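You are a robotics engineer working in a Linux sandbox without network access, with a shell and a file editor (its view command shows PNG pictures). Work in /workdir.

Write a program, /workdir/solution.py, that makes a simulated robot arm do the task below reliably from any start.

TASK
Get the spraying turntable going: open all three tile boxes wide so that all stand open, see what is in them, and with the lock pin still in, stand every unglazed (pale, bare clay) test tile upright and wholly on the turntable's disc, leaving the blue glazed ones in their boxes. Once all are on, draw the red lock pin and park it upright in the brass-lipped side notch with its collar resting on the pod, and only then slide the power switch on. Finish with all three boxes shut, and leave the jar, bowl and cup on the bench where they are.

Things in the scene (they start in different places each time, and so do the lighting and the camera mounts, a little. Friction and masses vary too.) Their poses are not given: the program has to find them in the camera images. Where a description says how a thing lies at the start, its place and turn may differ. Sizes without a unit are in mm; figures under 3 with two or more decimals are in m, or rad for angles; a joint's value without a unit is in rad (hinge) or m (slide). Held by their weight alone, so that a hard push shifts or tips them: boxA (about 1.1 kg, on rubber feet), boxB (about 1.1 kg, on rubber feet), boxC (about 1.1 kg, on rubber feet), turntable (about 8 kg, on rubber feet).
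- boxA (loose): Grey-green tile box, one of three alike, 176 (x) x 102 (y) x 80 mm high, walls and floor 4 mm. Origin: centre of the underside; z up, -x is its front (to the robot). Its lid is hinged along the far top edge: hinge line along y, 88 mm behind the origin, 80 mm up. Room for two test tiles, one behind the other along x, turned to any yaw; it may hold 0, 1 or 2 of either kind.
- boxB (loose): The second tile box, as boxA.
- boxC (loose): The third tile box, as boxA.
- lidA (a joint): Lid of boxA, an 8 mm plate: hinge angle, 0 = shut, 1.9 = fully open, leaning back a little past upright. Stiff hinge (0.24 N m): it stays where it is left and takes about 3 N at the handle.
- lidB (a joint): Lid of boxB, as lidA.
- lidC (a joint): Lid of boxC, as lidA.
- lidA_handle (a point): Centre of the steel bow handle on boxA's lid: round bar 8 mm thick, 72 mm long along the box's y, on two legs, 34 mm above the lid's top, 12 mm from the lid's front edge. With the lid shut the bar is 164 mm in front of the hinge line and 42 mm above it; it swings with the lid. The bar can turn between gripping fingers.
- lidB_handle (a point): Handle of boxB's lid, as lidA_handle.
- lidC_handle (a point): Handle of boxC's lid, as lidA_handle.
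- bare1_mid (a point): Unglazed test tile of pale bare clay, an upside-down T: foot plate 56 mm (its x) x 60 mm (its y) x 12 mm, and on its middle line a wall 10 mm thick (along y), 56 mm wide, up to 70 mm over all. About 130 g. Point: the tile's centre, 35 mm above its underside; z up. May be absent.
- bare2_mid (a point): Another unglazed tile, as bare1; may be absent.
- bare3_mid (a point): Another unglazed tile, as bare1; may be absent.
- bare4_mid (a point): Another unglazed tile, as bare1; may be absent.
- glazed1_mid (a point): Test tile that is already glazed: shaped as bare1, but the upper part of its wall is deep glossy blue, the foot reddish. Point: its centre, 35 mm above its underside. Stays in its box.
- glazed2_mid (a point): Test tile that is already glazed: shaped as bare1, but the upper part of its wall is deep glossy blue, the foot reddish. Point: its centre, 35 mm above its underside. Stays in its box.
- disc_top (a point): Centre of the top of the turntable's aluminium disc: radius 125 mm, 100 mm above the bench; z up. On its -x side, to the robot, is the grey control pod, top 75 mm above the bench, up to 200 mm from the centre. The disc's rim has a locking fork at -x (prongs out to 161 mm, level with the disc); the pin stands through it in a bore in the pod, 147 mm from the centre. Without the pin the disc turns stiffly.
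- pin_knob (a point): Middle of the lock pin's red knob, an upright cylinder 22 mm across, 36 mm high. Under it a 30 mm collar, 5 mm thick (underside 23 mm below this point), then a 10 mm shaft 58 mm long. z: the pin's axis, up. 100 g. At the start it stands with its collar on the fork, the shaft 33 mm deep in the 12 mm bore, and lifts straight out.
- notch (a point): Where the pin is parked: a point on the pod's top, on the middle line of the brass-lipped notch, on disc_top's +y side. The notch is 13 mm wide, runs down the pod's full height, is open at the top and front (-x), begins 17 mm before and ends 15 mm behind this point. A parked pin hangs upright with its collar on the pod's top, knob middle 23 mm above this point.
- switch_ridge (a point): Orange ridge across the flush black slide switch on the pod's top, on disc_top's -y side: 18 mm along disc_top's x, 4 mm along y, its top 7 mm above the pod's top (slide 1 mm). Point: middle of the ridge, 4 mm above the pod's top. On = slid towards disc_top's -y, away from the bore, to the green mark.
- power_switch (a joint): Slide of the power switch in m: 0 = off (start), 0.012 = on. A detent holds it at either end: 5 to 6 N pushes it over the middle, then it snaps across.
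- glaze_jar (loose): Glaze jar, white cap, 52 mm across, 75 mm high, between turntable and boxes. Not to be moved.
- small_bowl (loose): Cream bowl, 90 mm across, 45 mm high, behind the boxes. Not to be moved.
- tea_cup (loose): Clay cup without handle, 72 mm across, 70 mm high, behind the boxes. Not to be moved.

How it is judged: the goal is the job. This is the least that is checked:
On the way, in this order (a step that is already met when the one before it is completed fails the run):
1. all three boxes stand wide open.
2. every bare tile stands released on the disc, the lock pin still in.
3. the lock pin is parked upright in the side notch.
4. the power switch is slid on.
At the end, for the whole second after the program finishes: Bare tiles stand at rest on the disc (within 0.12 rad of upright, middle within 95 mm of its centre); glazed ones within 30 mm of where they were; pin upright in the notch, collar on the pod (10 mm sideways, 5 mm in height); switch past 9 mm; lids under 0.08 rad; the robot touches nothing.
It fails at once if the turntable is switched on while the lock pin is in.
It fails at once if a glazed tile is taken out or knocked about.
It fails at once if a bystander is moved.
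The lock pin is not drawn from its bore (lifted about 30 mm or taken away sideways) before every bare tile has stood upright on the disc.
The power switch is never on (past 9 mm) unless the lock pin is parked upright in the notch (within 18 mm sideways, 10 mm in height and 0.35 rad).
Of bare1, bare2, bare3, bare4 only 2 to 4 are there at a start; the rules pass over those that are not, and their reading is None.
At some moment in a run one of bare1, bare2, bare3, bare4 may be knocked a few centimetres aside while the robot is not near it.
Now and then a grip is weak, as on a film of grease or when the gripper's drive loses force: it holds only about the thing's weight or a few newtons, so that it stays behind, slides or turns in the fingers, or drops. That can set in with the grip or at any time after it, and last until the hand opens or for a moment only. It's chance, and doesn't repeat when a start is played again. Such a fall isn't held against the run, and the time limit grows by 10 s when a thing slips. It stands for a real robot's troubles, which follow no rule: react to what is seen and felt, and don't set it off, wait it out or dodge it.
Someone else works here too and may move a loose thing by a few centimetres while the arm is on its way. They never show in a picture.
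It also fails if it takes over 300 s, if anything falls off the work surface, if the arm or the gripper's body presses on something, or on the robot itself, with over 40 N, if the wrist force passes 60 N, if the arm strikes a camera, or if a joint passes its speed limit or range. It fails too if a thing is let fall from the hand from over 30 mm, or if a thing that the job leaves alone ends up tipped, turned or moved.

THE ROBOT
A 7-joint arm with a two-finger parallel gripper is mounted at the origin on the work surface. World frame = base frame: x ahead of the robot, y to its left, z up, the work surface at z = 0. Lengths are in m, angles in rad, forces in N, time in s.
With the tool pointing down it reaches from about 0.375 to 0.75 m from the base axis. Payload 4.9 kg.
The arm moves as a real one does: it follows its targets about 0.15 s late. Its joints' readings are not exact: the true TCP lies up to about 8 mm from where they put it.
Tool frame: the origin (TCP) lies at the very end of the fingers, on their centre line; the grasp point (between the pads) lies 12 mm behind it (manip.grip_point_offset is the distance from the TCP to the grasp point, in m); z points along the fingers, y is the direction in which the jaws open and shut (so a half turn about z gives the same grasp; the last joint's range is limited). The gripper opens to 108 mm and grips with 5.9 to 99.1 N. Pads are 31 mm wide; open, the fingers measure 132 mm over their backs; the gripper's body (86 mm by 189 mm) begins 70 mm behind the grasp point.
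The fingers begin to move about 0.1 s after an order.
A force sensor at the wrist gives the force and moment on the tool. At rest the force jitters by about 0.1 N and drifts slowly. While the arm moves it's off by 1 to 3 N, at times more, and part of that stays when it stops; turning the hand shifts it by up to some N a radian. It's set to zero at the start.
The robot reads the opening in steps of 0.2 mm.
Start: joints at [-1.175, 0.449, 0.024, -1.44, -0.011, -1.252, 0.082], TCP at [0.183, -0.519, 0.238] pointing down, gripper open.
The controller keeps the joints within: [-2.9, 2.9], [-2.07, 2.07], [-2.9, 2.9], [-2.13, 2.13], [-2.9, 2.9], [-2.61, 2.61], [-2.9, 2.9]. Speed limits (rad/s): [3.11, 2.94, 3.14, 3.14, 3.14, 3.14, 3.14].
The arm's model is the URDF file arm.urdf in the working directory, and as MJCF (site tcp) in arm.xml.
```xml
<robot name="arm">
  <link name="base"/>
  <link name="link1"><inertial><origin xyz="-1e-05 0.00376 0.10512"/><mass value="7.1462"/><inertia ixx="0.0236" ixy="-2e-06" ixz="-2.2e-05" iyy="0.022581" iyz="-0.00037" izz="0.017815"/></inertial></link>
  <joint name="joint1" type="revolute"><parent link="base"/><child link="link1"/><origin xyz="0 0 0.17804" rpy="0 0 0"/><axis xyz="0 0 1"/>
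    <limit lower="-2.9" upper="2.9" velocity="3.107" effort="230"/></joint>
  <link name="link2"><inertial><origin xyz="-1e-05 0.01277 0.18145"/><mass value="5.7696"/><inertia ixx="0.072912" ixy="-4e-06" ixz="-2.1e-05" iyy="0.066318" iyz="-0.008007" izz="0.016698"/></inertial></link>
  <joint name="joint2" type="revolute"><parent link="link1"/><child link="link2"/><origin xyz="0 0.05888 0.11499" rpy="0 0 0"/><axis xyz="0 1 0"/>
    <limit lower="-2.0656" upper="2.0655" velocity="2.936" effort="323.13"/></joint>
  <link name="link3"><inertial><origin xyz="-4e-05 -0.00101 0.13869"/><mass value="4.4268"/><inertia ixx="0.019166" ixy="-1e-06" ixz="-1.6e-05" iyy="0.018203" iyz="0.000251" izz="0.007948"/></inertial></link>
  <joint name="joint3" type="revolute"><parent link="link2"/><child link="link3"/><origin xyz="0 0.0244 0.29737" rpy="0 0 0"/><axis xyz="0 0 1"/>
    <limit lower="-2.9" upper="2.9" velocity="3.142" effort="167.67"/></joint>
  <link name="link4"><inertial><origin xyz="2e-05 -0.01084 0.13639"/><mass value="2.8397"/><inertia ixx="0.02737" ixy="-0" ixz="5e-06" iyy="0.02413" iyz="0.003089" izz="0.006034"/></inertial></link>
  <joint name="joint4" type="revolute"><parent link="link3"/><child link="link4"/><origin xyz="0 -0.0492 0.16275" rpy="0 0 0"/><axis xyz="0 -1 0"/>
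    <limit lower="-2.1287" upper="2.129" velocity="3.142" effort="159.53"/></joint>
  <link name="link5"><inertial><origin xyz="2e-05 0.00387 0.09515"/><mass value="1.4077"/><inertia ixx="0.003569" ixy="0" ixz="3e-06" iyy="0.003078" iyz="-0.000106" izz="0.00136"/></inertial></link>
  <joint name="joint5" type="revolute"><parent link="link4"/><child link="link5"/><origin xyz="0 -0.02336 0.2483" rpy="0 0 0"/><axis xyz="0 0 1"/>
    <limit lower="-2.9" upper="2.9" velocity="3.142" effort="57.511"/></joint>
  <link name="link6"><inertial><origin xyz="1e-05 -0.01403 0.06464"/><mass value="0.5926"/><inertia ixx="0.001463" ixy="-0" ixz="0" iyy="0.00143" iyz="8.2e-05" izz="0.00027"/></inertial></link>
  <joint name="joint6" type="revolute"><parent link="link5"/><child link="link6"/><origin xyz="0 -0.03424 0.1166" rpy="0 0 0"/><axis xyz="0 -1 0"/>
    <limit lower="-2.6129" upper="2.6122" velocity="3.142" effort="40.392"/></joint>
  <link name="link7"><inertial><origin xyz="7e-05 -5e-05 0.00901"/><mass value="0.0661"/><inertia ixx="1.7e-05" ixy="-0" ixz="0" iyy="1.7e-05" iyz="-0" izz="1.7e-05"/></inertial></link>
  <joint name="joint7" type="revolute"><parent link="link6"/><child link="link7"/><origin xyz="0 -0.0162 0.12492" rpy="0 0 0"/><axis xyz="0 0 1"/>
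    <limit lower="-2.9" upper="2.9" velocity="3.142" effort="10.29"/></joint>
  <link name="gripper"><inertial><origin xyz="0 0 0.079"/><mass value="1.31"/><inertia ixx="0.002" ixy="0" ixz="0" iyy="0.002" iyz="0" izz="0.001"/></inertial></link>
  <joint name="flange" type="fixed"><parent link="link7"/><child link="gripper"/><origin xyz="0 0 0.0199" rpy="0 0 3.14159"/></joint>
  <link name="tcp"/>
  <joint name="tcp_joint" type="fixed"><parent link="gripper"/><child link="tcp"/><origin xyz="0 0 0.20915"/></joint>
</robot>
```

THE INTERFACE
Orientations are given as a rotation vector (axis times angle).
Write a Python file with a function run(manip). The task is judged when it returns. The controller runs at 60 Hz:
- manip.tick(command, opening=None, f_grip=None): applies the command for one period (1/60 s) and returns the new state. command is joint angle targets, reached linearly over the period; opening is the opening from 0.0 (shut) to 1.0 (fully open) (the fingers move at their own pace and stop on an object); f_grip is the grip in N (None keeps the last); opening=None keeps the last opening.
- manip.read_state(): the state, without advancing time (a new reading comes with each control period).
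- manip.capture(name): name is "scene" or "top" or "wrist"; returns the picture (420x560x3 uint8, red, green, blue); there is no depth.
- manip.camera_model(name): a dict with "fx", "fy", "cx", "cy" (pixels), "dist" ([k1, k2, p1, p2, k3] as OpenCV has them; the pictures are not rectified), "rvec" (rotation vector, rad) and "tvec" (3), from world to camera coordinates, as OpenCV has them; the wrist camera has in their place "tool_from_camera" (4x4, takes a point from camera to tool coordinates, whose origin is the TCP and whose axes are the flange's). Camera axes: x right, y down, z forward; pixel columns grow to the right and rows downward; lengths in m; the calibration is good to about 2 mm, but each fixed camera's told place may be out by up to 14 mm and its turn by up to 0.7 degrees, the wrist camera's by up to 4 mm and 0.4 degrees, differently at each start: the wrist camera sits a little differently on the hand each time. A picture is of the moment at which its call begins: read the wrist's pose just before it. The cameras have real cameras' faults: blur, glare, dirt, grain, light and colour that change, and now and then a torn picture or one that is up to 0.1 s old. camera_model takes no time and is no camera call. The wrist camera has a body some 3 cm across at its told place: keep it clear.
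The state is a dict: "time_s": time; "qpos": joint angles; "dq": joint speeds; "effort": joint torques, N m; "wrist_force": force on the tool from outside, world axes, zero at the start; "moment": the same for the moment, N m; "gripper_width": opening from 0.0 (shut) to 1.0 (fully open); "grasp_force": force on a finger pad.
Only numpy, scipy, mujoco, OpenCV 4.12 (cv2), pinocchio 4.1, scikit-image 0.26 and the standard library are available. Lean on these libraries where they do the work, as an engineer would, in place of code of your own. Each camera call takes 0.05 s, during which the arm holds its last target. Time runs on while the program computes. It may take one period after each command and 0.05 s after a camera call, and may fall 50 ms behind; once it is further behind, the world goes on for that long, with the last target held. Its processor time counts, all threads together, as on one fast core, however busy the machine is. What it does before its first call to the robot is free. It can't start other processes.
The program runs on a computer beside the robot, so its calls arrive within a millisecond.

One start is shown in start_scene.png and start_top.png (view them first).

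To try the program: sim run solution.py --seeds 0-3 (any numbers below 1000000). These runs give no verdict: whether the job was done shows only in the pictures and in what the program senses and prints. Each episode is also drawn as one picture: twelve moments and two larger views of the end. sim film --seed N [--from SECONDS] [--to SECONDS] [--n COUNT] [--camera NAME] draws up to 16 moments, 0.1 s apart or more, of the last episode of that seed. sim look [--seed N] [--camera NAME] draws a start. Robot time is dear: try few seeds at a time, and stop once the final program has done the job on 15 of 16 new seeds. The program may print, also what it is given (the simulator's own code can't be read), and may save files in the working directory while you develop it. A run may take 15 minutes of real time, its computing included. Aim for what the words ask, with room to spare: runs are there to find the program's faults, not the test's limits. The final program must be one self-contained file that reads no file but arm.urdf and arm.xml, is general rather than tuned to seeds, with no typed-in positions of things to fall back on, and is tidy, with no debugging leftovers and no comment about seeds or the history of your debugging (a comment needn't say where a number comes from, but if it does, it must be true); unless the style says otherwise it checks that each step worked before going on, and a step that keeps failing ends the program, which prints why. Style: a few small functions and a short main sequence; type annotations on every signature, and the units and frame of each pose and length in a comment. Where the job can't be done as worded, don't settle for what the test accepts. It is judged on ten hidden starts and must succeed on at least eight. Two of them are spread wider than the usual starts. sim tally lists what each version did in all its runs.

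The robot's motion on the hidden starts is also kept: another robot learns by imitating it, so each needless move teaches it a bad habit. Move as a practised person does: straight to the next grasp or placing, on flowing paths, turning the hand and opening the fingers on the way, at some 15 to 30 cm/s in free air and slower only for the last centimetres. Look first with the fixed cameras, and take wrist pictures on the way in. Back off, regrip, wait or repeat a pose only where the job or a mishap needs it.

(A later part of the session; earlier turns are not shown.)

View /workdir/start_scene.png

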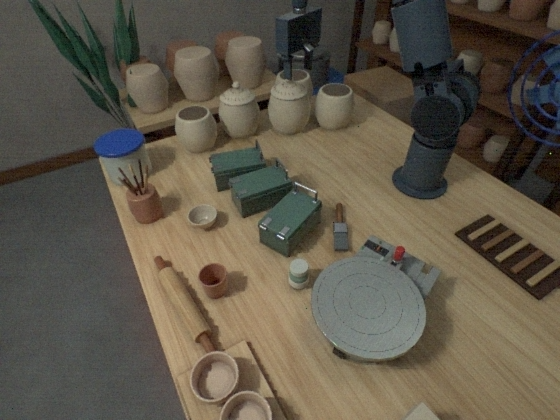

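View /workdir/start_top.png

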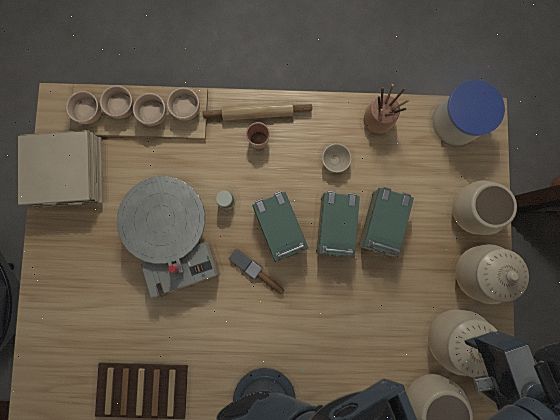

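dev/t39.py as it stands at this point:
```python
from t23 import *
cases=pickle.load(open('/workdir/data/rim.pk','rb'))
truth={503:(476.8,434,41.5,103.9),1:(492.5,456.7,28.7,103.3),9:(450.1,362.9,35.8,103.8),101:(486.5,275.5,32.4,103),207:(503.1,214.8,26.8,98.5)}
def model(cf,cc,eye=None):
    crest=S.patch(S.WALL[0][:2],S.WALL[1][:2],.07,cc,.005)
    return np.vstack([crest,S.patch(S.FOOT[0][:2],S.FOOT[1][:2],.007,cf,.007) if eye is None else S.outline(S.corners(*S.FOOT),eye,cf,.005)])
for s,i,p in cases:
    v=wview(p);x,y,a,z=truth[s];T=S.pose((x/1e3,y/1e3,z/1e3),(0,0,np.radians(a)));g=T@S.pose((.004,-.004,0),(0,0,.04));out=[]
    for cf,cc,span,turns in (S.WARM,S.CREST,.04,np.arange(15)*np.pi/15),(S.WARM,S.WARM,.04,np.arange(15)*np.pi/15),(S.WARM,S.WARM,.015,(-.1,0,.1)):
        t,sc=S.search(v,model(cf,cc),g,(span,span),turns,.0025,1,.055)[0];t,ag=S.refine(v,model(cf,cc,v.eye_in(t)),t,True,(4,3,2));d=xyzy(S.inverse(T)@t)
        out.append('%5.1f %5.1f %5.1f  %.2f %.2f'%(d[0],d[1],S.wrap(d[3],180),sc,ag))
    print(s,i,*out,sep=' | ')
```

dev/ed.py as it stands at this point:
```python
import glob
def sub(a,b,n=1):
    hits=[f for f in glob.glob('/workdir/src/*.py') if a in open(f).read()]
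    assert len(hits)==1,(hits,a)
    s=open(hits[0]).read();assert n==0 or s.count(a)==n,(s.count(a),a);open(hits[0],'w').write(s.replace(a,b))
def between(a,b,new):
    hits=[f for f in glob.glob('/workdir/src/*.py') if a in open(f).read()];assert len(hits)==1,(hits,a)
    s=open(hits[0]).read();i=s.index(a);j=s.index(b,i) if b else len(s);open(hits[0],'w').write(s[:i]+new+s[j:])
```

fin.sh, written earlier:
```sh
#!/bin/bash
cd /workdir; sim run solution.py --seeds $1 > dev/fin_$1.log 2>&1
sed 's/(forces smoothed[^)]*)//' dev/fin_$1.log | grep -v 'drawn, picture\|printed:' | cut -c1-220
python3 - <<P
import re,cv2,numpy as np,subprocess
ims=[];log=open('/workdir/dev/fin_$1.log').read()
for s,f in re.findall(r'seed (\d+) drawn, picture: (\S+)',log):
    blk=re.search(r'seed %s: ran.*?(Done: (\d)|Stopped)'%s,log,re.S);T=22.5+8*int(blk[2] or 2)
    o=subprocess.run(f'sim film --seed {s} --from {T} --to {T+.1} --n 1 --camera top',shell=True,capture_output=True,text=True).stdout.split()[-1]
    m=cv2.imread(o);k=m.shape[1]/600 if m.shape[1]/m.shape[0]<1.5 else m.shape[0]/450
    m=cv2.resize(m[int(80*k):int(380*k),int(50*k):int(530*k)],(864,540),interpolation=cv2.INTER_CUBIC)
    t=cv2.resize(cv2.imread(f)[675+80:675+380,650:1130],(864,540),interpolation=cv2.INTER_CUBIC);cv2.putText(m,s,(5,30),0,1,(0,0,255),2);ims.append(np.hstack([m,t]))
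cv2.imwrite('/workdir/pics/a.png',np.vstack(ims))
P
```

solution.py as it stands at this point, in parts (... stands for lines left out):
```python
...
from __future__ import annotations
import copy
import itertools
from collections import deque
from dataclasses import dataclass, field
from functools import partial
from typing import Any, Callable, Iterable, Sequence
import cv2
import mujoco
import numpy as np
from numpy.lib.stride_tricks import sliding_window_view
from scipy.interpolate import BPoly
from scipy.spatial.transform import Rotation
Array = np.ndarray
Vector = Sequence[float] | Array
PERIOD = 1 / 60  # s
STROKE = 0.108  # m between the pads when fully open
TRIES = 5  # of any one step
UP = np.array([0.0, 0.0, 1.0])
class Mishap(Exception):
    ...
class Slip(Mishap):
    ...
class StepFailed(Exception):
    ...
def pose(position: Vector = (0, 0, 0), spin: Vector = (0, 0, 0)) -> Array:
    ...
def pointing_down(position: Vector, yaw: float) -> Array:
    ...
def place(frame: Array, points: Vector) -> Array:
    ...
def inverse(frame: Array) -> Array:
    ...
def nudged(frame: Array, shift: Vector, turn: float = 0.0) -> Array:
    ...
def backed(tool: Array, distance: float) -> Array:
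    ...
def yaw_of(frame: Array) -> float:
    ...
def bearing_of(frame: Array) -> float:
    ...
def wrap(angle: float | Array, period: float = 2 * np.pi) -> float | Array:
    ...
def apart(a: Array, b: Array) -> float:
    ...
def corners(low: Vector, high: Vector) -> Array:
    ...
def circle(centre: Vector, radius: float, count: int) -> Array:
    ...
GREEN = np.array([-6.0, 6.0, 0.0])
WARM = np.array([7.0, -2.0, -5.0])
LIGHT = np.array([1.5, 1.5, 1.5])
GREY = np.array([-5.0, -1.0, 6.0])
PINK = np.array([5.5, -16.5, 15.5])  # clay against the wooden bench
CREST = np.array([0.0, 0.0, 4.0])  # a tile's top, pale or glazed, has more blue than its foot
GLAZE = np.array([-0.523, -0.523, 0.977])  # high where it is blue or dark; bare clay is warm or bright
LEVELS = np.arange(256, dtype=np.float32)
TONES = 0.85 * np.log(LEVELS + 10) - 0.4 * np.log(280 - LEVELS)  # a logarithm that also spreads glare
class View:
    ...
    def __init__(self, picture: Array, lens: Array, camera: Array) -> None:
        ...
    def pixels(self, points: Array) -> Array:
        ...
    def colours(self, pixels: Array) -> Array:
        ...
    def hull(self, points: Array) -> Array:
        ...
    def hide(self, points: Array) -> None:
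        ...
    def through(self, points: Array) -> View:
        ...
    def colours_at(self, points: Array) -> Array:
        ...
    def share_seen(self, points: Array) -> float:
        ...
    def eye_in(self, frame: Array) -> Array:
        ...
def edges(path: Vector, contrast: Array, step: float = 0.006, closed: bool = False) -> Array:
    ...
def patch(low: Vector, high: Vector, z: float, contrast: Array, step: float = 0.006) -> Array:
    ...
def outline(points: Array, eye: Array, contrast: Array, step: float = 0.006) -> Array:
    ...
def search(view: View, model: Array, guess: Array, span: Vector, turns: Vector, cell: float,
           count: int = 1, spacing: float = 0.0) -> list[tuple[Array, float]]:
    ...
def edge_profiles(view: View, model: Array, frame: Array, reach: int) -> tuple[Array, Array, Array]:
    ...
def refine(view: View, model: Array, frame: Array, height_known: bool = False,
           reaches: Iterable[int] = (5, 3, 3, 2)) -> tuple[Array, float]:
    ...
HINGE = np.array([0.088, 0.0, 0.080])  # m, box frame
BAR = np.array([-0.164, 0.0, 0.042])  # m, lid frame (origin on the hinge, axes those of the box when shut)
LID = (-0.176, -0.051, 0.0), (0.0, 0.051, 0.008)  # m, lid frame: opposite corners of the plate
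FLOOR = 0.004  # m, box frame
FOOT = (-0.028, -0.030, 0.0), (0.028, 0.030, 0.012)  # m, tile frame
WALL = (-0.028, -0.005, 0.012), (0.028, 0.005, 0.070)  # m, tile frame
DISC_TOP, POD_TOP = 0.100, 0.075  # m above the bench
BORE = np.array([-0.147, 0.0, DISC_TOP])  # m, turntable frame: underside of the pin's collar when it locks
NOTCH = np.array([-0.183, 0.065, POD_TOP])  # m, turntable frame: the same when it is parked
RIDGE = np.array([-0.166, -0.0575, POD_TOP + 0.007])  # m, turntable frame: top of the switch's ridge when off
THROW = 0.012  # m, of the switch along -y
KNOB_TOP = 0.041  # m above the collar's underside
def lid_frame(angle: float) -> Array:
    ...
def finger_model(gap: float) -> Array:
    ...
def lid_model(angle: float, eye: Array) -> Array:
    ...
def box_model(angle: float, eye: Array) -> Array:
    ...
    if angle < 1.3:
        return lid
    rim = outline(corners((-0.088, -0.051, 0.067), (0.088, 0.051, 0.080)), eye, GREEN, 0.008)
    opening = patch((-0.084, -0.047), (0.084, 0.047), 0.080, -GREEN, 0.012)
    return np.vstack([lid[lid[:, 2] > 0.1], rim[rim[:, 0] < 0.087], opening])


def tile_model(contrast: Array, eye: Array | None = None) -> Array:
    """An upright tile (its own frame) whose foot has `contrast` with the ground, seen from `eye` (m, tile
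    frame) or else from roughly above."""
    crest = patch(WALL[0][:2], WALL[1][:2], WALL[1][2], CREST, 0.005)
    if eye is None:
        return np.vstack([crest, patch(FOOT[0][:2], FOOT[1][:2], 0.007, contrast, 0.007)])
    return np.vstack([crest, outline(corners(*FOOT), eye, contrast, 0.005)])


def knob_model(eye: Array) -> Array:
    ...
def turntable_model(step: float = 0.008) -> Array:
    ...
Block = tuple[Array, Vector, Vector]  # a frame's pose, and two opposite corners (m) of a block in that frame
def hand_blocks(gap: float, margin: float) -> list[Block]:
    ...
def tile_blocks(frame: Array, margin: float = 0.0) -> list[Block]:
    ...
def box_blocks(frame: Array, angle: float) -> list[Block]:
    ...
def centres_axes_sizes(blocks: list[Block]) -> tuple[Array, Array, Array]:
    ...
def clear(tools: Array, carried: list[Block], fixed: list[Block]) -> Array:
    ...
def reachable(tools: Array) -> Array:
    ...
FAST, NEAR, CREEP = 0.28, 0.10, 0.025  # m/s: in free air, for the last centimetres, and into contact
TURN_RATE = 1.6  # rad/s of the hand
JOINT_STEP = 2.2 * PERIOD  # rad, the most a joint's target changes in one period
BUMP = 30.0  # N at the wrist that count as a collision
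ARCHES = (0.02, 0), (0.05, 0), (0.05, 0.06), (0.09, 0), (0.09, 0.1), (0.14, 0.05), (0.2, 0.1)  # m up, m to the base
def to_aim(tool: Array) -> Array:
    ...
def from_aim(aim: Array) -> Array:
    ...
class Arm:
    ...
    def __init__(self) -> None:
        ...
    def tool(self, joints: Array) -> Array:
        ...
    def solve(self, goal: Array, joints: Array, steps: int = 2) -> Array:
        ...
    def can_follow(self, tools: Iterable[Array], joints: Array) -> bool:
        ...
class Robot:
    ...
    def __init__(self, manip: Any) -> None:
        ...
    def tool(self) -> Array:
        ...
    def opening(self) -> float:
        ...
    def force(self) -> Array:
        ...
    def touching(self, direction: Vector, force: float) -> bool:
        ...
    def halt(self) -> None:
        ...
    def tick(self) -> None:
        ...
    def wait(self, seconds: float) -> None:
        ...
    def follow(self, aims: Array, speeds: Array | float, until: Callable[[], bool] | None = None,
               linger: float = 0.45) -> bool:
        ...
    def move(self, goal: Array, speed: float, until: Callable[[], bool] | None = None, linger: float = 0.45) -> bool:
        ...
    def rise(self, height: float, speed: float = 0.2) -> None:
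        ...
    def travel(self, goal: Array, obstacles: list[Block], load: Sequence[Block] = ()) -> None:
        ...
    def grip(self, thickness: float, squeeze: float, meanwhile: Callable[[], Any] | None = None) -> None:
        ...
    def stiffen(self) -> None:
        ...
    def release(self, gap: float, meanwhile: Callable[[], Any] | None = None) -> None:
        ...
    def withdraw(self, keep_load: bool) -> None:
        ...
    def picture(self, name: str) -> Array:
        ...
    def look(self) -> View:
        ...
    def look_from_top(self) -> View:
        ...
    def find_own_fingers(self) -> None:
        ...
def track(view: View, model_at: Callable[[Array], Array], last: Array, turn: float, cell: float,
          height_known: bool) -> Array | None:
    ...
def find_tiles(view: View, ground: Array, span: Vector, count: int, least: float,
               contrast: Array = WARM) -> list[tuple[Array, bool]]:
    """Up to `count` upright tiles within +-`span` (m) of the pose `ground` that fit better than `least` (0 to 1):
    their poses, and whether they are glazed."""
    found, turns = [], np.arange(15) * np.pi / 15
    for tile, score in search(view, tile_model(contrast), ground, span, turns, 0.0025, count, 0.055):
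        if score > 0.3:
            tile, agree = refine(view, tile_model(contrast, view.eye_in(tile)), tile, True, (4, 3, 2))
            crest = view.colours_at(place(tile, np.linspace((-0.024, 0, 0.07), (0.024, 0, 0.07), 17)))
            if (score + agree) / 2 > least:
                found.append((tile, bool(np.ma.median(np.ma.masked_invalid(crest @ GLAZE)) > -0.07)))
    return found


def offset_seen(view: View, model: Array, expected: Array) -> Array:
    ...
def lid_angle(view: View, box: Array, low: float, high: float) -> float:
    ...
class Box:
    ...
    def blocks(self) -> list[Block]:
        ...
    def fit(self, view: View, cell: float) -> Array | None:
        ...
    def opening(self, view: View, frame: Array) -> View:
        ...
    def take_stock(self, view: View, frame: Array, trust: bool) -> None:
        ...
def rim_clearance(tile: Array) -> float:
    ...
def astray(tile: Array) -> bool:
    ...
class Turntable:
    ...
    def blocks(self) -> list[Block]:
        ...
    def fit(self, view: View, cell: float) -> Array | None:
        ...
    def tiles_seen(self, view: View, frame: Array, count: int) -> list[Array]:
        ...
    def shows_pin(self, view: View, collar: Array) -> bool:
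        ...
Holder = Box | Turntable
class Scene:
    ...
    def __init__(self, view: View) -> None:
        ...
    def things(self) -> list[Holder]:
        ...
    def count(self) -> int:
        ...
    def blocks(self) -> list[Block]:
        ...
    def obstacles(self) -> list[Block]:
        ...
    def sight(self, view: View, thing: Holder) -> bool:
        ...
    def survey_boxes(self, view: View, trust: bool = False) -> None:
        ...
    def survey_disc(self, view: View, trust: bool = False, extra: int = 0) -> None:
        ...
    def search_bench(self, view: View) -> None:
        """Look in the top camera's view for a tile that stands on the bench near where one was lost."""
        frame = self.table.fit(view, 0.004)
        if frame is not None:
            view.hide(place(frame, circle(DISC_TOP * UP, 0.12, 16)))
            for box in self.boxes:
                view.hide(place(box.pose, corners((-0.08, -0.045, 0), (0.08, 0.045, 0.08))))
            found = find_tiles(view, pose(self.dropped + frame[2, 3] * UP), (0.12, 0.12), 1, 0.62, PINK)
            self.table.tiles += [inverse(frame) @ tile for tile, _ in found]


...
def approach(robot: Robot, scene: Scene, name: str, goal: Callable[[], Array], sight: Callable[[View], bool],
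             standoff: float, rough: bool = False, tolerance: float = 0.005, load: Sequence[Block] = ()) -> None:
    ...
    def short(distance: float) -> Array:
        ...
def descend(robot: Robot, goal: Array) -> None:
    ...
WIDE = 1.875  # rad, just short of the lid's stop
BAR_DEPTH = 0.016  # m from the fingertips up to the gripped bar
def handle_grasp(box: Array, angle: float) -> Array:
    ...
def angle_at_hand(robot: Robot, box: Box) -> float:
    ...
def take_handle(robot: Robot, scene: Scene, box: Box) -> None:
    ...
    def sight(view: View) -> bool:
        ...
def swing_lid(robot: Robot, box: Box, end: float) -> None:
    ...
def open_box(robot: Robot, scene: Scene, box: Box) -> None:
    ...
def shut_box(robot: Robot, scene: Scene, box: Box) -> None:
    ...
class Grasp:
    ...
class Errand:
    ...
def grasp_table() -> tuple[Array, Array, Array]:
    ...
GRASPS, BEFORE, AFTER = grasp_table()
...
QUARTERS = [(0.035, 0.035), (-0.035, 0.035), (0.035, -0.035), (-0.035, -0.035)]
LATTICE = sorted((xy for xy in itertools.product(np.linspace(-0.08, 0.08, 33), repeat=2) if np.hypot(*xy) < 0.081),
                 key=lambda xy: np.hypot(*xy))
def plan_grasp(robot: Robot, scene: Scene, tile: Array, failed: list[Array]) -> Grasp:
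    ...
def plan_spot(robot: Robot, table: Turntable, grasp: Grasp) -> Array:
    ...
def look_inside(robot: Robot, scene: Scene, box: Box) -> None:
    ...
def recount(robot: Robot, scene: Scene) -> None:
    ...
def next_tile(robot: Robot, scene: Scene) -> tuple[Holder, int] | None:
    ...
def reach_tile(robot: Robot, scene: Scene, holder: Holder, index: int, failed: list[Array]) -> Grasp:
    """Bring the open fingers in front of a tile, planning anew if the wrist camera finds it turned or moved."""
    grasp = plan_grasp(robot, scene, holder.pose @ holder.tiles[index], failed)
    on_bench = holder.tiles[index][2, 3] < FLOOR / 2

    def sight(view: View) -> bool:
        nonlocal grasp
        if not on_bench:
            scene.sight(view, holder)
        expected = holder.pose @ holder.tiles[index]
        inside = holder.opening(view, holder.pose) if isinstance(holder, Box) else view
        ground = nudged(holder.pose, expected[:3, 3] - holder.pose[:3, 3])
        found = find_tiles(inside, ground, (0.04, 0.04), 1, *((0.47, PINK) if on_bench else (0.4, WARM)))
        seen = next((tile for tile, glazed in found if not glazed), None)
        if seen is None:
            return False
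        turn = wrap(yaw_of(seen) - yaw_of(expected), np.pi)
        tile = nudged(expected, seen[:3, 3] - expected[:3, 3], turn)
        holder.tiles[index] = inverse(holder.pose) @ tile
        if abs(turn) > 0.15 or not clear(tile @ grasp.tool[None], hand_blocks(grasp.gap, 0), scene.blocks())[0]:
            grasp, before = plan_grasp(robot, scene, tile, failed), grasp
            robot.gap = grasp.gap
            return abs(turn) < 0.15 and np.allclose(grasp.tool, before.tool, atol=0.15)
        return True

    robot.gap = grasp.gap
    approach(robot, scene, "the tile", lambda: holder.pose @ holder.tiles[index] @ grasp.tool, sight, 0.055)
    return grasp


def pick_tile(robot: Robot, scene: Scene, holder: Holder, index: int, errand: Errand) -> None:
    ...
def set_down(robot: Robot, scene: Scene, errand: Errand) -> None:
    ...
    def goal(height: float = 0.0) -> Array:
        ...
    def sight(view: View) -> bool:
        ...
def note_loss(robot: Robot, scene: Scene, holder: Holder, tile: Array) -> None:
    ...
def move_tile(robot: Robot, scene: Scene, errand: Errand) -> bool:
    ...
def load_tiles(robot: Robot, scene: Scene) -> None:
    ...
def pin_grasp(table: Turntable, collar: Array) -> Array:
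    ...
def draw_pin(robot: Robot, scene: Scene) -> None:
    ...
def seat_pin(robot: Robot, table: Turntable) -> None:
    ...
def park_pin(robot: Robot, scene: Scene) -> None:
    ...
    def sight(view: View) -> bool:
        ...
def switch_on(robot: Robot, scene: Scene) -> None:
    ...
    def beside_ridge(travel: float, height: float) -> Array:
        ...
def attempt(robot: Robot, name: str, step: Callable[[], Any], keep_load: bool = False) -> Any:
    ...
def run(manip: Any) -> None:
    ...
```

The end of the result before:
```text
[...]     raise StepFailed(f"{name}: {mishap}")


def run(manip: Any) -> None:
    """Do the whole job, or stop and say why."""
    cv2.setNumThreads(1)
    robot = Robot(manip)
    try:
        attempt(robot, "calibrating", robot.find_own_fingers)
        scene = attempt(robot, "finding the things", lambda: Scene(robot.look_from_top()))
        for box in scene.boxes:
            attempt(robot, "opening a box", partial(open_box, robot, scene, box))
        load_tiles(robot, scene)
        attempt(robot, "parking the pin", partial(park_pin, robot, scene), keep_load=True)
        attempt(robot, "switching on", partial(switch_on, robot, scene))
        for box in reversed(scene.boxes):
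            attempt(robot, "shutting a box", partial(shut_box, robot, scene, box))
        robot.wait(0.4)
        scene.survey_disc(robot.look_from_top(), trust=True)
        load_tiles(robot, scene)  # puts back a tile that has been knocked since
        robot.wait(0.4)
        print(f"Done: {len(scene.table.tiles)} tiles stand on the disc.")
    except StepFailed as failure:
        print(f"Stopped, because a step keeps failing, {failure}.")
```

```bash
cd /workdir/dev; python3 t39.py; cat ../src/d_space.py ../src/e_robot.py
```

```text
503 | 26 |   1.5   1.2   1.1  0.43 0.34 |   2.4   0.5   2.8  0.51 0.38 |   2.3   0.5   2.8  0.56 0.35
503 | 27 |   1.3  -3.0   2.3  0.44 0.23 |   1.5   0.6   3.1  0.52 0.43 |   1.5   0.6   3.1  0.55 0.43
503 | 28 |   2.4  -4.3   4.6  0.42 0.22 |   1.9   0.6   2.7  0.53 0.41 |   1.9   0.6   2.7  0.54 0.41
503 | 29 |   2.1  -4.0   4.4  0.39 0.18 |   1.7   0.7   2.6  0.48 0.44 |   1.6   0.7   2.6  0.50 0.44
503 | 30 |   1.5  -2.9   1.4  0.42 0.19 |   2.1   0.7   2.7  0.54 0.46 |   2.1   0.7   2.7  0.58 0.46
503 | 31 |   1.5  -2.9   1.3  0.41 0.17 |   1.6   1.2   1.6  0.56 0.48 |   1.6   1.1   1.8  0.57 0.48
503 | 33 |   1.0  -2.0  -0.2  0.45 0.28 |   2.6   1.3   1.5  0.52 0.42 |   2.6   1.3   1.5  0.56 0.42
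503 | 34 |   2.6 -26.7   2.6  0.49 0.27 |   5.2 -31.4  10.2  0.40 0.12 |   1.4  -0.4   0.4  0.39 0.40
503 | 35 |   4.3 -33.9  11.0  0.46 0.12 |   1.5 -15.0  -0.3  0.42 0.34 |   1.6 -15.0  -0.5  0.40 0.34
503 | 36 |   1.4 -14.6  -0.7  0.43 0.30 |   1.5 -37.1   1.3  0.39 0.25 |   1.2 -16.0  -0.9  0.37 0.25
503 | 37 |   1.2 -16.2   0.1  0.46 0.33 |   1.4 -38.0   1.4  0.38 0.21 |   0.9 -16.8  -0.4  0.35 0.31
503 | 38 |   2.9 -38.3   5.1  0.46 0.25 |   1.1 -38.4   0.0  0.39 0.22 |   0.9 -17.5  -0.6  0.37 0.25
503 | 40 |   0.6  -0.3   1.2  0.54 0.58 |   0.9 -16.6   1.6  0.40 0.28 |   0.6  -0.3   1.1  0.39 0.42
503 | 41 |   2.0  -2.9  -3.1  0.44 0.33 |   3.4  -0.4   0.6  0.49 0.31 |   3.4  -0.4   0.7  0.48 0.31
503 | 42 |   1.3 -11.2  -1.6  0.37 0.33 |   2.9   0.2   2.0  0.45 0.27 |   1.8   0.2   1.8  0.46 0.34
503 | 43 |   1.6  -3.2   2.4  0.40 0.18 |   1.7   0.4   2.8  0.46 0.46 |   1.7   0.4   2.8  0.49 0.46
503 | 44 |   0.9  -3.5   0.0  0.38 0.21 |   1.7   0.7   3.0  0.48 0.46 |   1.4   0.7   2.8  0.47 0.41
503 | 45 |   0.6  -2.8   0.1  0.40 0.23 |   1.6   0.8   3.2  0.47 0.50 |   1.1   0.7   3.0  0.48 0.50
503 | 47 |   2.1  -2.4   2.0  0.42 0.24 |   1.9   0.9   2.7  0.53 0.42 |   1.9   0.9   2.7  0.55 0.42
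503 | 48 |   0.9  -9.7  -2.1  0.41 0.33 |   2.2   0.7   2.5  0.47 0.42 |   2.2   0.7   2.5  0.51 0.42
503 | 49 |   2.0  -3.9   4.5  0.41 0.19 |   1.4   0.6   2.2  0.46 0.52 |   1.3   0.6   2.0  0.48 0.50
503 | 50 |   1.0  -3.2   0.2  0.38 0.20 |   2.2   0.7   2.2  0.47 0.41 |   2.2   0.7   2.2  0.53 0.41
503 | 51 |   1.2  -3.1   0.2  0.40 0.16 |   1.7   0.6   2.5  0.46 0.45 |   1.6   0.6   2.6  0.49 0.58
503 | 52 |   1.4  -3.4   0.1  0.38 0.21 |   2.0   0.6   2.8  0.47 0.42 |   2.0   0.6   2.8  0.49 0.35
503 | 54 |   1.1  -2.5   1.2  0.45 0.24 |   1.6   0.6   2.7  0.53 0.35 |   1.6   0.6   2.7  0.56 0.35
503 | 55 |   2.6 -27.7   2.5  0.45 0.26 |   1.4 -13.2   0.9  0.39 0.38 |   1.5 -13.2   1.2  0.38 0.38
503 | 56 |   1.6  -0.8  -1.5  0.42 0.40 |   1.2  -1.2  -0.1  0.47 0.28 |   2.0  -0.3   0.7  0.45 0.40
503 | 57 |   1.9 -11.5   1.5  0.41 0.25 |   1.9  -0.4   2.3  0.43 0.35 |   1.9  -0.4   2.3  0.43 0.35
503 | 58 |   1.0 -11.3  -1.4  0.43 0.31 |   1.5   0.3   2.0  0.40 0.37 |   1.3   0.5   1.2  0.41 0.35
503 | 59 |   0.9 -10.9  -0.4  0.41 0.38 |   1.2   0.7   0.9  0.37 0.30 |   1.2   0.7   1.0  0.39 0.36
1 | 28 |   0.0  -0.1   0.0  0.48 0.45 |  -0.1  -0.6   1.2  0.44 0.38 |  -0.1  -0.6   1.1  0.45 0.38
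9 | 27 |  -0.0   0.0   0.0  0.56 0.43 |  -0.1   0.1  -0.1  0.48 0.45 |  -0.1   0.1  -0.1  0.49 0.45
101 | 28 |  -0.0  -0.0   0.1  0.76 0.69 |   0.1  -0.1   0.6  0.72 0.63 |   0.1  -0.1   0.6  0.76 0.63
101 | 29 |  -0.3   0.0   1.4  0.71 0.59 |  -0.4   0.2   1.0  0.68 0.56 |  -0.4   0.2   1.0  0.72 0.56
207 | 40 |   0.0  -0.0   0.0  0.72 0.66 |   0.1   0.0  -0.3  0.65 0.69 |   0.1   0.0  -0.3  0.65 0.69
# ---------------------------------------------------------------- room to move

Block = tuple[Array, Vector, Vector]  # a frame's pose, and two opposite corners (m) of a block in that frame


def hand_blocks(gap: float, margin: float) -> list[Block]:
    """Body, camera and fingers (tool frame) with the pads `gap` m apart, grown by `margin` m (fingers: half)."""
    parts = [((-0.043, -0.0945, -0.21), (0.043, 0.0945, -0.0815), margin),
             ((0.060, -0.026, -0.206), (0.094, 0.008, -0.172), 2 * margin),
             ((-0.0155, gap / 2, -0.0815), (0.0155, gap / 2 + 0.012, 0.0), margin / 2),
             ((-0.0155, -gap / 2 - 0.012, -0.0815), (0.0155, -gap / 2, 0.0), margin / 2)]
    return [(np.eye(4), np.subtract(low, grow), np.add(high, grow)) for low, high, grow in parts]


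def tile_blocks(frame: Array, margin: float = 0.0) -> list[Block]:
    """The tile whose pose is `frame`, grown by `margin` m."""
    return [(frame, np.subtract(low, margin), np.add(high, margin)) for low, high in (FOOT, WALL)]


def box_blocks(frame: Array, angle: float) -> list[Block]:
    """Walls, lid and handle of the box whose pose is `frame`, with the lid at `angle`."""
    walls = [((-0.088, y, 0), (0.088, y + 0.004, 0.08)) for y in (-0.051, 0.047)]
    walls += [((x, -0.051, 0), (x + 0.004, 0.051, 0.08)) for x in (-0.088, 0.084)]
    lid = frame @ lid_frame(angle)
    return [(frame, *wall) for wall in walls] + [(lid, *LID), (lid, (-0.168, -0.04, 0.008), (-0.16, 0.04, 0.046))]


def centres_axes_sizes(blocks: list[Block]) -> tuple[Array, Array, Array]:
    """Centres (m), axes (as columns) and half sizes (m) of blocks, in the parent frame of their poses."""
    frames, low, high = (np.array(part, float) for part in zip(*blocks))
    axes = frames[:, :3, :3]
    return frames[:, :3, 3] + np.einsum("nij,nj->ni", axes, (low + high) / 2), axes, (high - low) / 2


def clear(tools: Array, carried: list[Block], fixed: list[Block]) -> Array:
    """For each tool pose, whether the blocks `carried` (tool frame) miss all `fixed` ones (world), by the
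    separating-axis test."""
    own_centres, own_axes, own_sizes = centres_axes_sizes(carried)
    centres, axes, sizes = centres_axes_sizes(fixed)
    gaps = centres - (np.einsum("tij,cj->tci", tools[:, :3, :3], own_centres) + tools[:, None, :3, 3])[:, :, None]
    radii = np.linalg.norm(own_sizes, axis=1)[:, None] + np.linalg.norm(sizes, axis=1)
    tool, own, other = np.nonzero(np.linalg.norm(gaps, axis=3) < radii)
    turn = (tools[tool, :3, :3] @ own_axes[own]).transpose(0, 2, 1) @ axes[other]
    gap = (gaps[tool, own, other, None] @ tools[tool, :3, :3] @ own_axes[own])[:, 0]
    a, b, spread, (j, k) = own_sizes[own], sizes[other], np.abs(turn) + 1e-6, ([1, 2, 0], [2, 0, 1])
    parted = (np.abs(gap) > a + np.einsum("nij,nj->ni", spread, b)).any(axis=1)
    parted |= (np.abs(np.einsum("ni,nij->nj", gap, turn)) > b + np.einsum("ni,nij->nj", a, spread)).any(axis=1)
    parted |= (np.abs(gap[:, k, None] * turn[:, j] - gap[:, j, None] * turn[:, k])
               > a[:, j, None] * spread[:, k] + a[:, k, None] * spread[:, j]
               + b[:, None, j] * spread[:, :, k] + b[:, None, k] * spread[:, :, j]).any(axis=(1, 2))
    return np.bincount(tool[~parted], minlength=len(tools)) == 0


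def reachable(tools: Array) -> Array:
    """Whether tool poses leave the elbow and the last joint well within their ranges."""
    wrist = tools[..., :3, 3] - 0.354 * tools[..., :3, 2]  # m, world
    stretch = np.linalg.norm(wrist - (0, 0, 0.293), axis=-1)  # m from the shoulder
    turn = wrap(np.arctan2(tools[..., 1, 0], tools[..., 0, 0]) - np.arctan2(wrist[..., 1], wrist[..., 0]))
    return (stretch > 0.415) & (stretch < 0.80) & (np.abs(turn) < 2.5)


# ---------------------------------------------------------------- the robot

FAST, NEAR, CREEP = 0.28, 0.10, 0.025  # m/s: in free air, for the last centimetres, and into contact
TURN_RATE = 1.6  # rad/s of the hand
JOINT_STEP = 2.2 * PERIOD  # rad, the most a joint's target changes in one period
BUMP = 30.0  # N at the wrist that count as a collision
ARCHES = (0.02, 0), (0.05, 0), (0.05, 0.06), (0.09, 0), (0.09, 0.1), (0.14, 0.05), (0.2, 0.1)  # m up, m to the base


def to_aim(tool: Array) -> Array:
    """A tool pose as six numbers that can be blended: place (m, world), yaw, and lean about world x and y."""
    axis = tool[:3, 2]
    lean = np.array([axis[1], -axis[0], 0.0]) / np.sinc(np.arccos(np.clip(-axis[2], -1, 1)) / np.pi)
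    bearing = bearing_of(tool)
    return np.r_[tool[:3, 3], bearing + wrap(yaw_of(pose(spin=-lean) @ tool) - bearing), lean[:2]]


def from_aim(aim: Array) -> Array:
    """The tool pose that the six numbers of `to_aim` stand for."""
    tool = pose(spin=(aim[4], aim[5], 0)) @ pointing_down((0, 0, 0), aim[3])
    return nudged(tool, aim[:3])


class Arm:
    """Kinematics of the arm."""

    def __init__(self) -> None:
        self.model = mujoco.MjModel.from_xml_path("arm.xml")
        self.data = mujoco.MjData(self.model)
        self.limits = self.model.jnt_range[:, 1] - 0.02

    def tool(self, joints: Array) -> Array:
        """The tool's pose at the given joint angles."""
        self.data.qpos[:] = joints
        mujoco.mj_kinematics(self.model, self.data)
        result = np.eye(4)
        result[:3, :3], result[:3, 3] = self.data.site_xmat[0].reshape(3, 3), self.data.site_xpos[0]
        return result

    def solve(self, goal: Array, joints: Array, steps: int = 2) -> Array:
        """Joint angles near `joints` for the tool pose `goal`, with the elbow drawn towards upright."""
        jacobian, ease = np.zeros((6, 7)), np.array([1, 1, 0.15, 1, 0.5, 1, 1])
        for _ in range(steps):
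            tool = self.tool(joints)
            mujoco.mj_comPos(self.model, self.data)
            mujoco.mj_jacSite(self.model, self.data, jacobian[:3], jacobian[3:], 0)
            error = np.r_[goal[:3, 3] - tool[:3, 3], cv2.Rodrigues(goal[:3, :3] @ tool[:3, :3].T)[0][:, 0]]
            pull = -0.01 * joints[2] * np.eye(7)[2]
            weighted = jacobian * ease
            change = weighted.T @ np.linalg.solve(weighted @ jacobian.T + 1e-5 * np.eye(6), error - jacobian @ pull)
            joints = np.clip(joints + pull + change, -self.limits, self.limits)
        return joints

    def can_follow(self, tools: Iterable[Array], joints: Array) -> bool:
        """Whether the arm, starting at `joints`, reaches each of the tool poses within its joints' ranges."""
        for tool in tools:
            start, end = to_aim(self.tool(joints)), to_aim(tool)
            for aim in np.linspace(start, end, 2 + int(np.linalg.norm(end - start) / 0.3))[1:]:
                joints = self.solve(from_aim(aim), joints, 3)
            if (np.abs(joints) > self.limits - 0.01).any() or apart(self.tool(joints), tool) > 0.002:
                return False
        return True


class Robot:
    """Moves an aim for the tool; the arm follows its running mean, so that successive moves blend."""

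    def __init__(self, manip: Any) -> None:
        self.arm = Arm()
        self.manip = manip
        self.state = manip.read_state()
        self.joints = np.array(self.state["qpos"])
        self.gap, self.squeeze = STROKE, 10.0  # m between the pads and N of grip, as ordered
        self.orders: deque[tuple[float, float]] = deque(maxlen=16)  # delays those two, as the arm trails its aim
        self.held = 0.0  # m, thickness of what should be between the pads
        self.wary = True  # a high force counts as a collision
        self.soft = np.zeros((3, 3))  # projects on the world directions in which the tool yields to force
        self.rest_force = self.recent_force = np.zeros(3)  # N, world
        self.halt()
        self.cameras = {name: manip.camera_model(name) for name in ("top", "wrist")}
        self.lenses = {name: np.array([[c["fx"], 0, c["cx"]], [0, c["fy"], c["cy"]], [0, 0, 1]])
                       for name, c in self.cameras.items()}
        self.maps = {name: cv2.initUndistortRectifyMap(lens, np.array(self.cameras[name]["dist"]), None, lens,
                                                       (560, 420), cv2.CV_16SC2) for name, lens in self.lenses.items()}
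        self.mount = np.array(self.cameras["wrist"]["tool_from_camera"])  # the wrist camera in the tool frame

    def tool(self) -> Array:
        """The tool's pose by the joint readings."""
        return self.arm.tool(self.state["qpos"])

    def opening(self) -> float:
        """Measured gap (m) between the pads."""
        return self.state["gripper_width"] * STROKE

    def force(self) -> Array:
        """Force (N, world) on the tool beyond that noted when the last grip began."""
        return self.state["wrist_force"] - self.rest_force

    def touching(self, direction: Vector, force: float) -> bool:
        """Whether the tool is newly pushed along the world `direction` with over `force` N."""
        return bool((self.state["wrist_force"] - self.recent_force) @ direction > force)

    def halt(self) -> None:
        """Drop all motion under way and aim at where the tool is."""
        self.aim = to_aim(self.tool())
        self.trail = deque([self.aim] * 14, 14), deque([self.aim] * 8, 8)
        self.give = np.zeros(6)  # what yielding has added to the aim

    def tick(self) -> None:
        """One control period. A collision or a lost grip raises Mishap."""
        self.trail[0].append(self.aim)
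        self.trail[1].append(np.mean(self.trail[0], axis=0))
        self.give[:3] += 0.001 * PERIOD * self.soft @ self.force()  # 1 mm/s for each N
        step = self.arm.solve(from_aim(np.mean(self.trail[1], axis=0) + self.give), self.joints) - self.joints
        self.joints = self.joints + step / max(1.0, np.abs(step).max() / JOINT_STEP)
        self.orders.append((self.gap / STROKE, self.squeeze))
        self.state = self.manip.tick(self.joints, *self.orders[0])
        self.recent_force = self.recent_force + 0.04 * (self.state["wrist_force"] - self.recent_force)
        if self.wary and np.linalg.norm(self.state["wrist_force"]) > BUMP:
            self.halt()
            raise Mishap("the hand ran into something")
        if self.opening() < self.held / 2:
            self.held = 0.0
            if self.aim[2] < self.tool()[2, 3]:
                self.halt()
            raise Slip("it slipped out of the fingers")

    def wait(self, seconds: float) -> None:
        for _ in range(round(seconds / PERIOD)):
            self.tick()

    def follow(self, aims: Array, speeds: Array | float, until: Callable[[], bool] | None = None,
               linger: float = 0.45) -> bool:
        """Lead the aim along `aims` at `speeds` (m/s). Halts and returns True as soon as `until` holds, which
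        is watched for `linger` s more while the arm catches up."""
        legs = np.diff(aims, axis=0)
        durations = np.maximum(np.linalg.norm(legs[:, :3], axis=1) / speeds,
                               np.linalg.norm(legs[:, 3:], axis=1) / TURN_RATE)
        times = np.r_[0, np.cumsum(durations)]
        clock = np.arange(PERIOD, times[-1] + PERIOD + (linger if until else 0), PERIOD)
        for self.aim in np.transpose([np.interp(clock, times, column) for column in aims.T]):
            self.tick()
            if until and until():
                self.halt()
                return True
        return False

    def move(self, goal: Array, speed: float, until: Callable[[], bool] | None = None, linger: float = 0.45) -> bool:
        """Go straight to the tool pose `goal` at `speed` m/s; the rest as in `follow`."""
        return self.follow(np.array([self.aim, to_aim(goal)]), speed, until, linger)

    def rise(self, height: float, speed: float = 0.2) -> None:
        """Go straight up by `height` m at `speed` m/s."""
        self.move(nudged(from_aim(self.aim), (0, 0, height)), speed)

    def travel(self, goal: Array, obstacles: list[Block], load: Sequence[Block] = ()) -> None:
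        """Swing to the tool pose `goal` on the lowest arch that clears the obstacles, and slow down to arrive
        along the fingers, or from above if there is a `load` (tool frame)."""
        back = UP if load else -goal[:3, 2]
        start, end = self.aim, to_aim(goal)
        climb, span = end[2] - start[2], np.linalg.norm(end[:2] - start[:2])
        inward = -np.r_[start[:2] + end[:2], 0] / np.linalg.norm(start[:2] + end[:2])
        carried = hand_blocks(self.opening() if self.held else self.gap, 0.012) + list(load)
        for arch, pull in ARCHES:
            controls = [start[:3], start[:3] + (0, 0, 0.8 * max(climb, 0) + min(arch, span)) + pull * inward,
                        end[:3] + back * (0.6 * max(-climb, 0) + min(arch + 0.02, span)) + pull * inward, end[:3]]
            points = BPoly(np.array(controls)[:, None], [0, 1])(np.linspace(0, 1, 31))
            along = np.r_[0, np.cumsum(np.linalg.norm(np.diff(points, axis=0), axis=1))] + 1e-9
            share = np.clip(1.1 * along / along[-1], 0, 1)
            turned = (share + np.sin(share * np.pi / 2) ** 2) / 2
            aims = np.c_[points, start[3:] + np.outer(turned, end[3:] - start[3:])]
            if clear(np.array([from_aim(aim) for aim in aims[3:-2:2]]), carried, obstacles).all():
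                break
        self.follow(aims, np.minimum(FAST, NEAR + 3 * (along[-1] - along[1:])))

    def grip(self, thickness: float, squeeze: float, meanwhile: Callable[[], Any] | None = None) -> None:
        """Close with `squeeze` N, as the arm comes to rest, on a thing `thickness` m thick. `meanwhile` is
        called while the fingers move."""
        self.gap, self.squeeze = 0.0, squeeze
        self.wait(0.38)
        self.rest_force = self.recent_force
        self.wait(0.05)
        if meanwhile:
            meanwhile()
        widths = deque(maxlen=4)
        while len(widths) < 4 or widths[0] - widths[-1] > 0.0003:
            self.tick()
            widths.append(self.opening())
        if not -0.003 < self.opening() - thickness < 0.012:
            raise Mishap(f"the fingers stopped {self.opening() * 1000:.0f} mm apart")
        self.held = thickness

    def stiffen(self) -> None:
        """Stop yielding, and stay where that has led."""
        give, self.give, self.soft = self.give, np.zeros(6), np.zeros((3, 3))
        self.aim = self.aim + give
        self.trail = tuple(deque([aim + give for aim in trail], trail.maxlen) for trail in self.trail)

    def release(self, gap: float, meanwhile: Callable[[], Any] | None = None) -> None:
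        """Open the fingers to `gap` m at once. `meanwhile` is called while they move."""
        self.stiffen()
        self.held, self.gap = 0.0, gap
        self.orders.clear()
        began = self.state["time_s"]
        self.tick()
        if meanwhile:
            meanwhile()
        while self.state["time_s"] < began + 0.15:
            self.tick()

    def withdraw(self, keep_load: bool) -> None:
        """After a mishap, let go unless told to keep the load, and back out by 4 cm or to above the boxes."""
        self.wary = False
        try:
            self.stiffen()
            if not (keep_load and self.held):
                self.release(np.clip(self.opening() + 0.012, 0.02, STROKE))
            self.move(backed(from_aim(self.aim), max(0.04, 0.11 - self.aim[2])), NEAR)
        finally:
            self.wary = True

    def picture(self, name: str) -> Array:
        """A new picture from a camera, freed of speckles and lens distortion."""
        return cv2.remap(cv2.medianBlur(self.manip.capture(name), 3), *self.maps[name], cv2.INTER_LINEAR)

    def look(self) -> View:
        """The wrist camera's view, with the hand blanked out."""
        self.state = self.manip.read_state()
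        tool = self.tool()
        view = View(self.picture("wrist"), self.lenses["wrist"], tool @ self.mount)
        view.hide(place(tool, corners((-0.06, -0.2, -0.1), (0.023, 0.2, -0.078))))
        for _, low, high in hand_blocks(self.opening(), 0.002)[2:]:
            view.hide(place(tool, corners(low, high)))
        return view

    def look_from_top(self) -> View:
        """The top camera's view, with the forearm and hand blanked out."""
        told = self.cameras["top"]
        view = View(self.picture("top"), self.lenses["top"], inverse(pose(told["tvec"], told["rvec"])))
        view.hide(place(self.tool(), corners((-0.035, -0.095, -0.21), (0.035, 0.095, -0.07))))
        elbow, wrist, flange = self.arm.data.xpos[[4, 6, 7]]
        for ends in (elbow, wrist), (wrist, flange):
            view.hide(np.vstack([circle(end, 0.055, 8) for end in ends]))
        return view

    def find_own_fingers(self) -> None:
        """Correct the wrist camera's mount by where it sees the fingertips."""
        tool, model = pointing_down((0, 0, 0), 0), finger_model(self.opening())
        view = View(self.picture("wrist"), self.lenses["wrist"], tool @ self.mount)
        seen, _ = search(view, model[np.abs(model[:, 5]) < 0.5], pose(), (0.007, 0.007), [0], 0.0006)[0]
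        seen, agree = refine(view, model, seen)
        if agree < 0.7 or apart(seen, pose()) > 0.008:
            raise Mishap("the wrist camera does not show the fingertips")
        self.mount = inverse(seen @ tool) @ tool @ self.mount
```

```bash
cd /workdir/dev; python3 - <<'E'
from ed import *
between('def tile_model(', '    if eye is None:', '''def tile_model(looks: tuple[Array, Array], eye: Array | None = None) -> Array:
    """An upright tile (its own frame) seen from `eye` (m, tile frame) or else from roughly above. Its `looks` are
    the contrasts of its foot and of its top with what lies behind them."""
    contrast, crest = looks[0], patch(WALL[0][:2], WALL[1][:2], WALL[1][2], looks[1], 0.005)
''')
sub('''               contrast: Array = WARM) -> list''','''               looks: tuple[Array, Array] = (WARM, CREST)) -> list''')
sub('search(view, tile_model(contrast), ground','search(view, tile_model(looks), ground')
sub('tile_model(contrast, view.eye_in(tile))','tile_model(looks, view.eye_in(tile))')
sub('1, 0.62, PINK)','1, 0.62, (PINK, CREST))')
sub('''    on_bench = holder.tiles[index][2, 3] < FLOOR / 2
''','''    in_box, on_bench = isinstance(holder, Box), holder.tiles[index][2, 3] < FLOOR / 2
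    least, looks = (0.4, (WARM, CREST)) if in_box else (0.47, (PINK, CREST)) if on_bench else (0.36, (WARM, WARM))
''')
sub('holder.opening(view, holder.pose) if isinstance(holder, Box) else view','holder.opening(view, holder.pose) if in_box else view')
sub('1, *((0.47, PINK) if on_bench else (0.4, WARM)))','1, least, looks)')
E
cd ..; cat src/*.py > solution.py; awk 'length>120' solution.py; grep -n "tile_model\|find_tiles" solution.py; dev/fin.sh 503-503
```

```text
327:def tile_model(looks: tuple[Array, Array], eye: Array | None = None) -> Array:
687:def find_tiles(view: View, ground: Array, span: Vector, count: int, least: float,
692:    for tile, score in search(view, tile_model(looks), ground, span, turns, 0.0025, count, 0.055):
694:            tile, agree = refine(view, tile_model(looks, view.eye_in(tile)), tile, True, (4, 3, 2))
752:        for tile, glazed in find_tiles(self.opening(view, frame), frame @ pose(FLOOR * UP), (0.06, 0.02), 2, 0.5):
795:        found = find_tiles(view.through(disc), frame @ pose(DISC_TOP * UP), (0.115, 0.115), count, 0.42)
881:            found = find_tiles(view, pose(self.dropped + frame[2, 3] * UP), (0.12, 0.12), 1, 0.62, (PINK, CREST))
1147:        found = find_tiles(inside, ground, (0.04, 0.04), 1, least, looks)
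seed 503: ran (68.05 s)
  peaks : {'wrist_N': 15.75, 'joint_speed': 0.48}; upsets: ['bare2 knocked at 53.8 s']
    Done: 2 tiles stand on the disc.
1 run
```

View /workdir/pics/a.png

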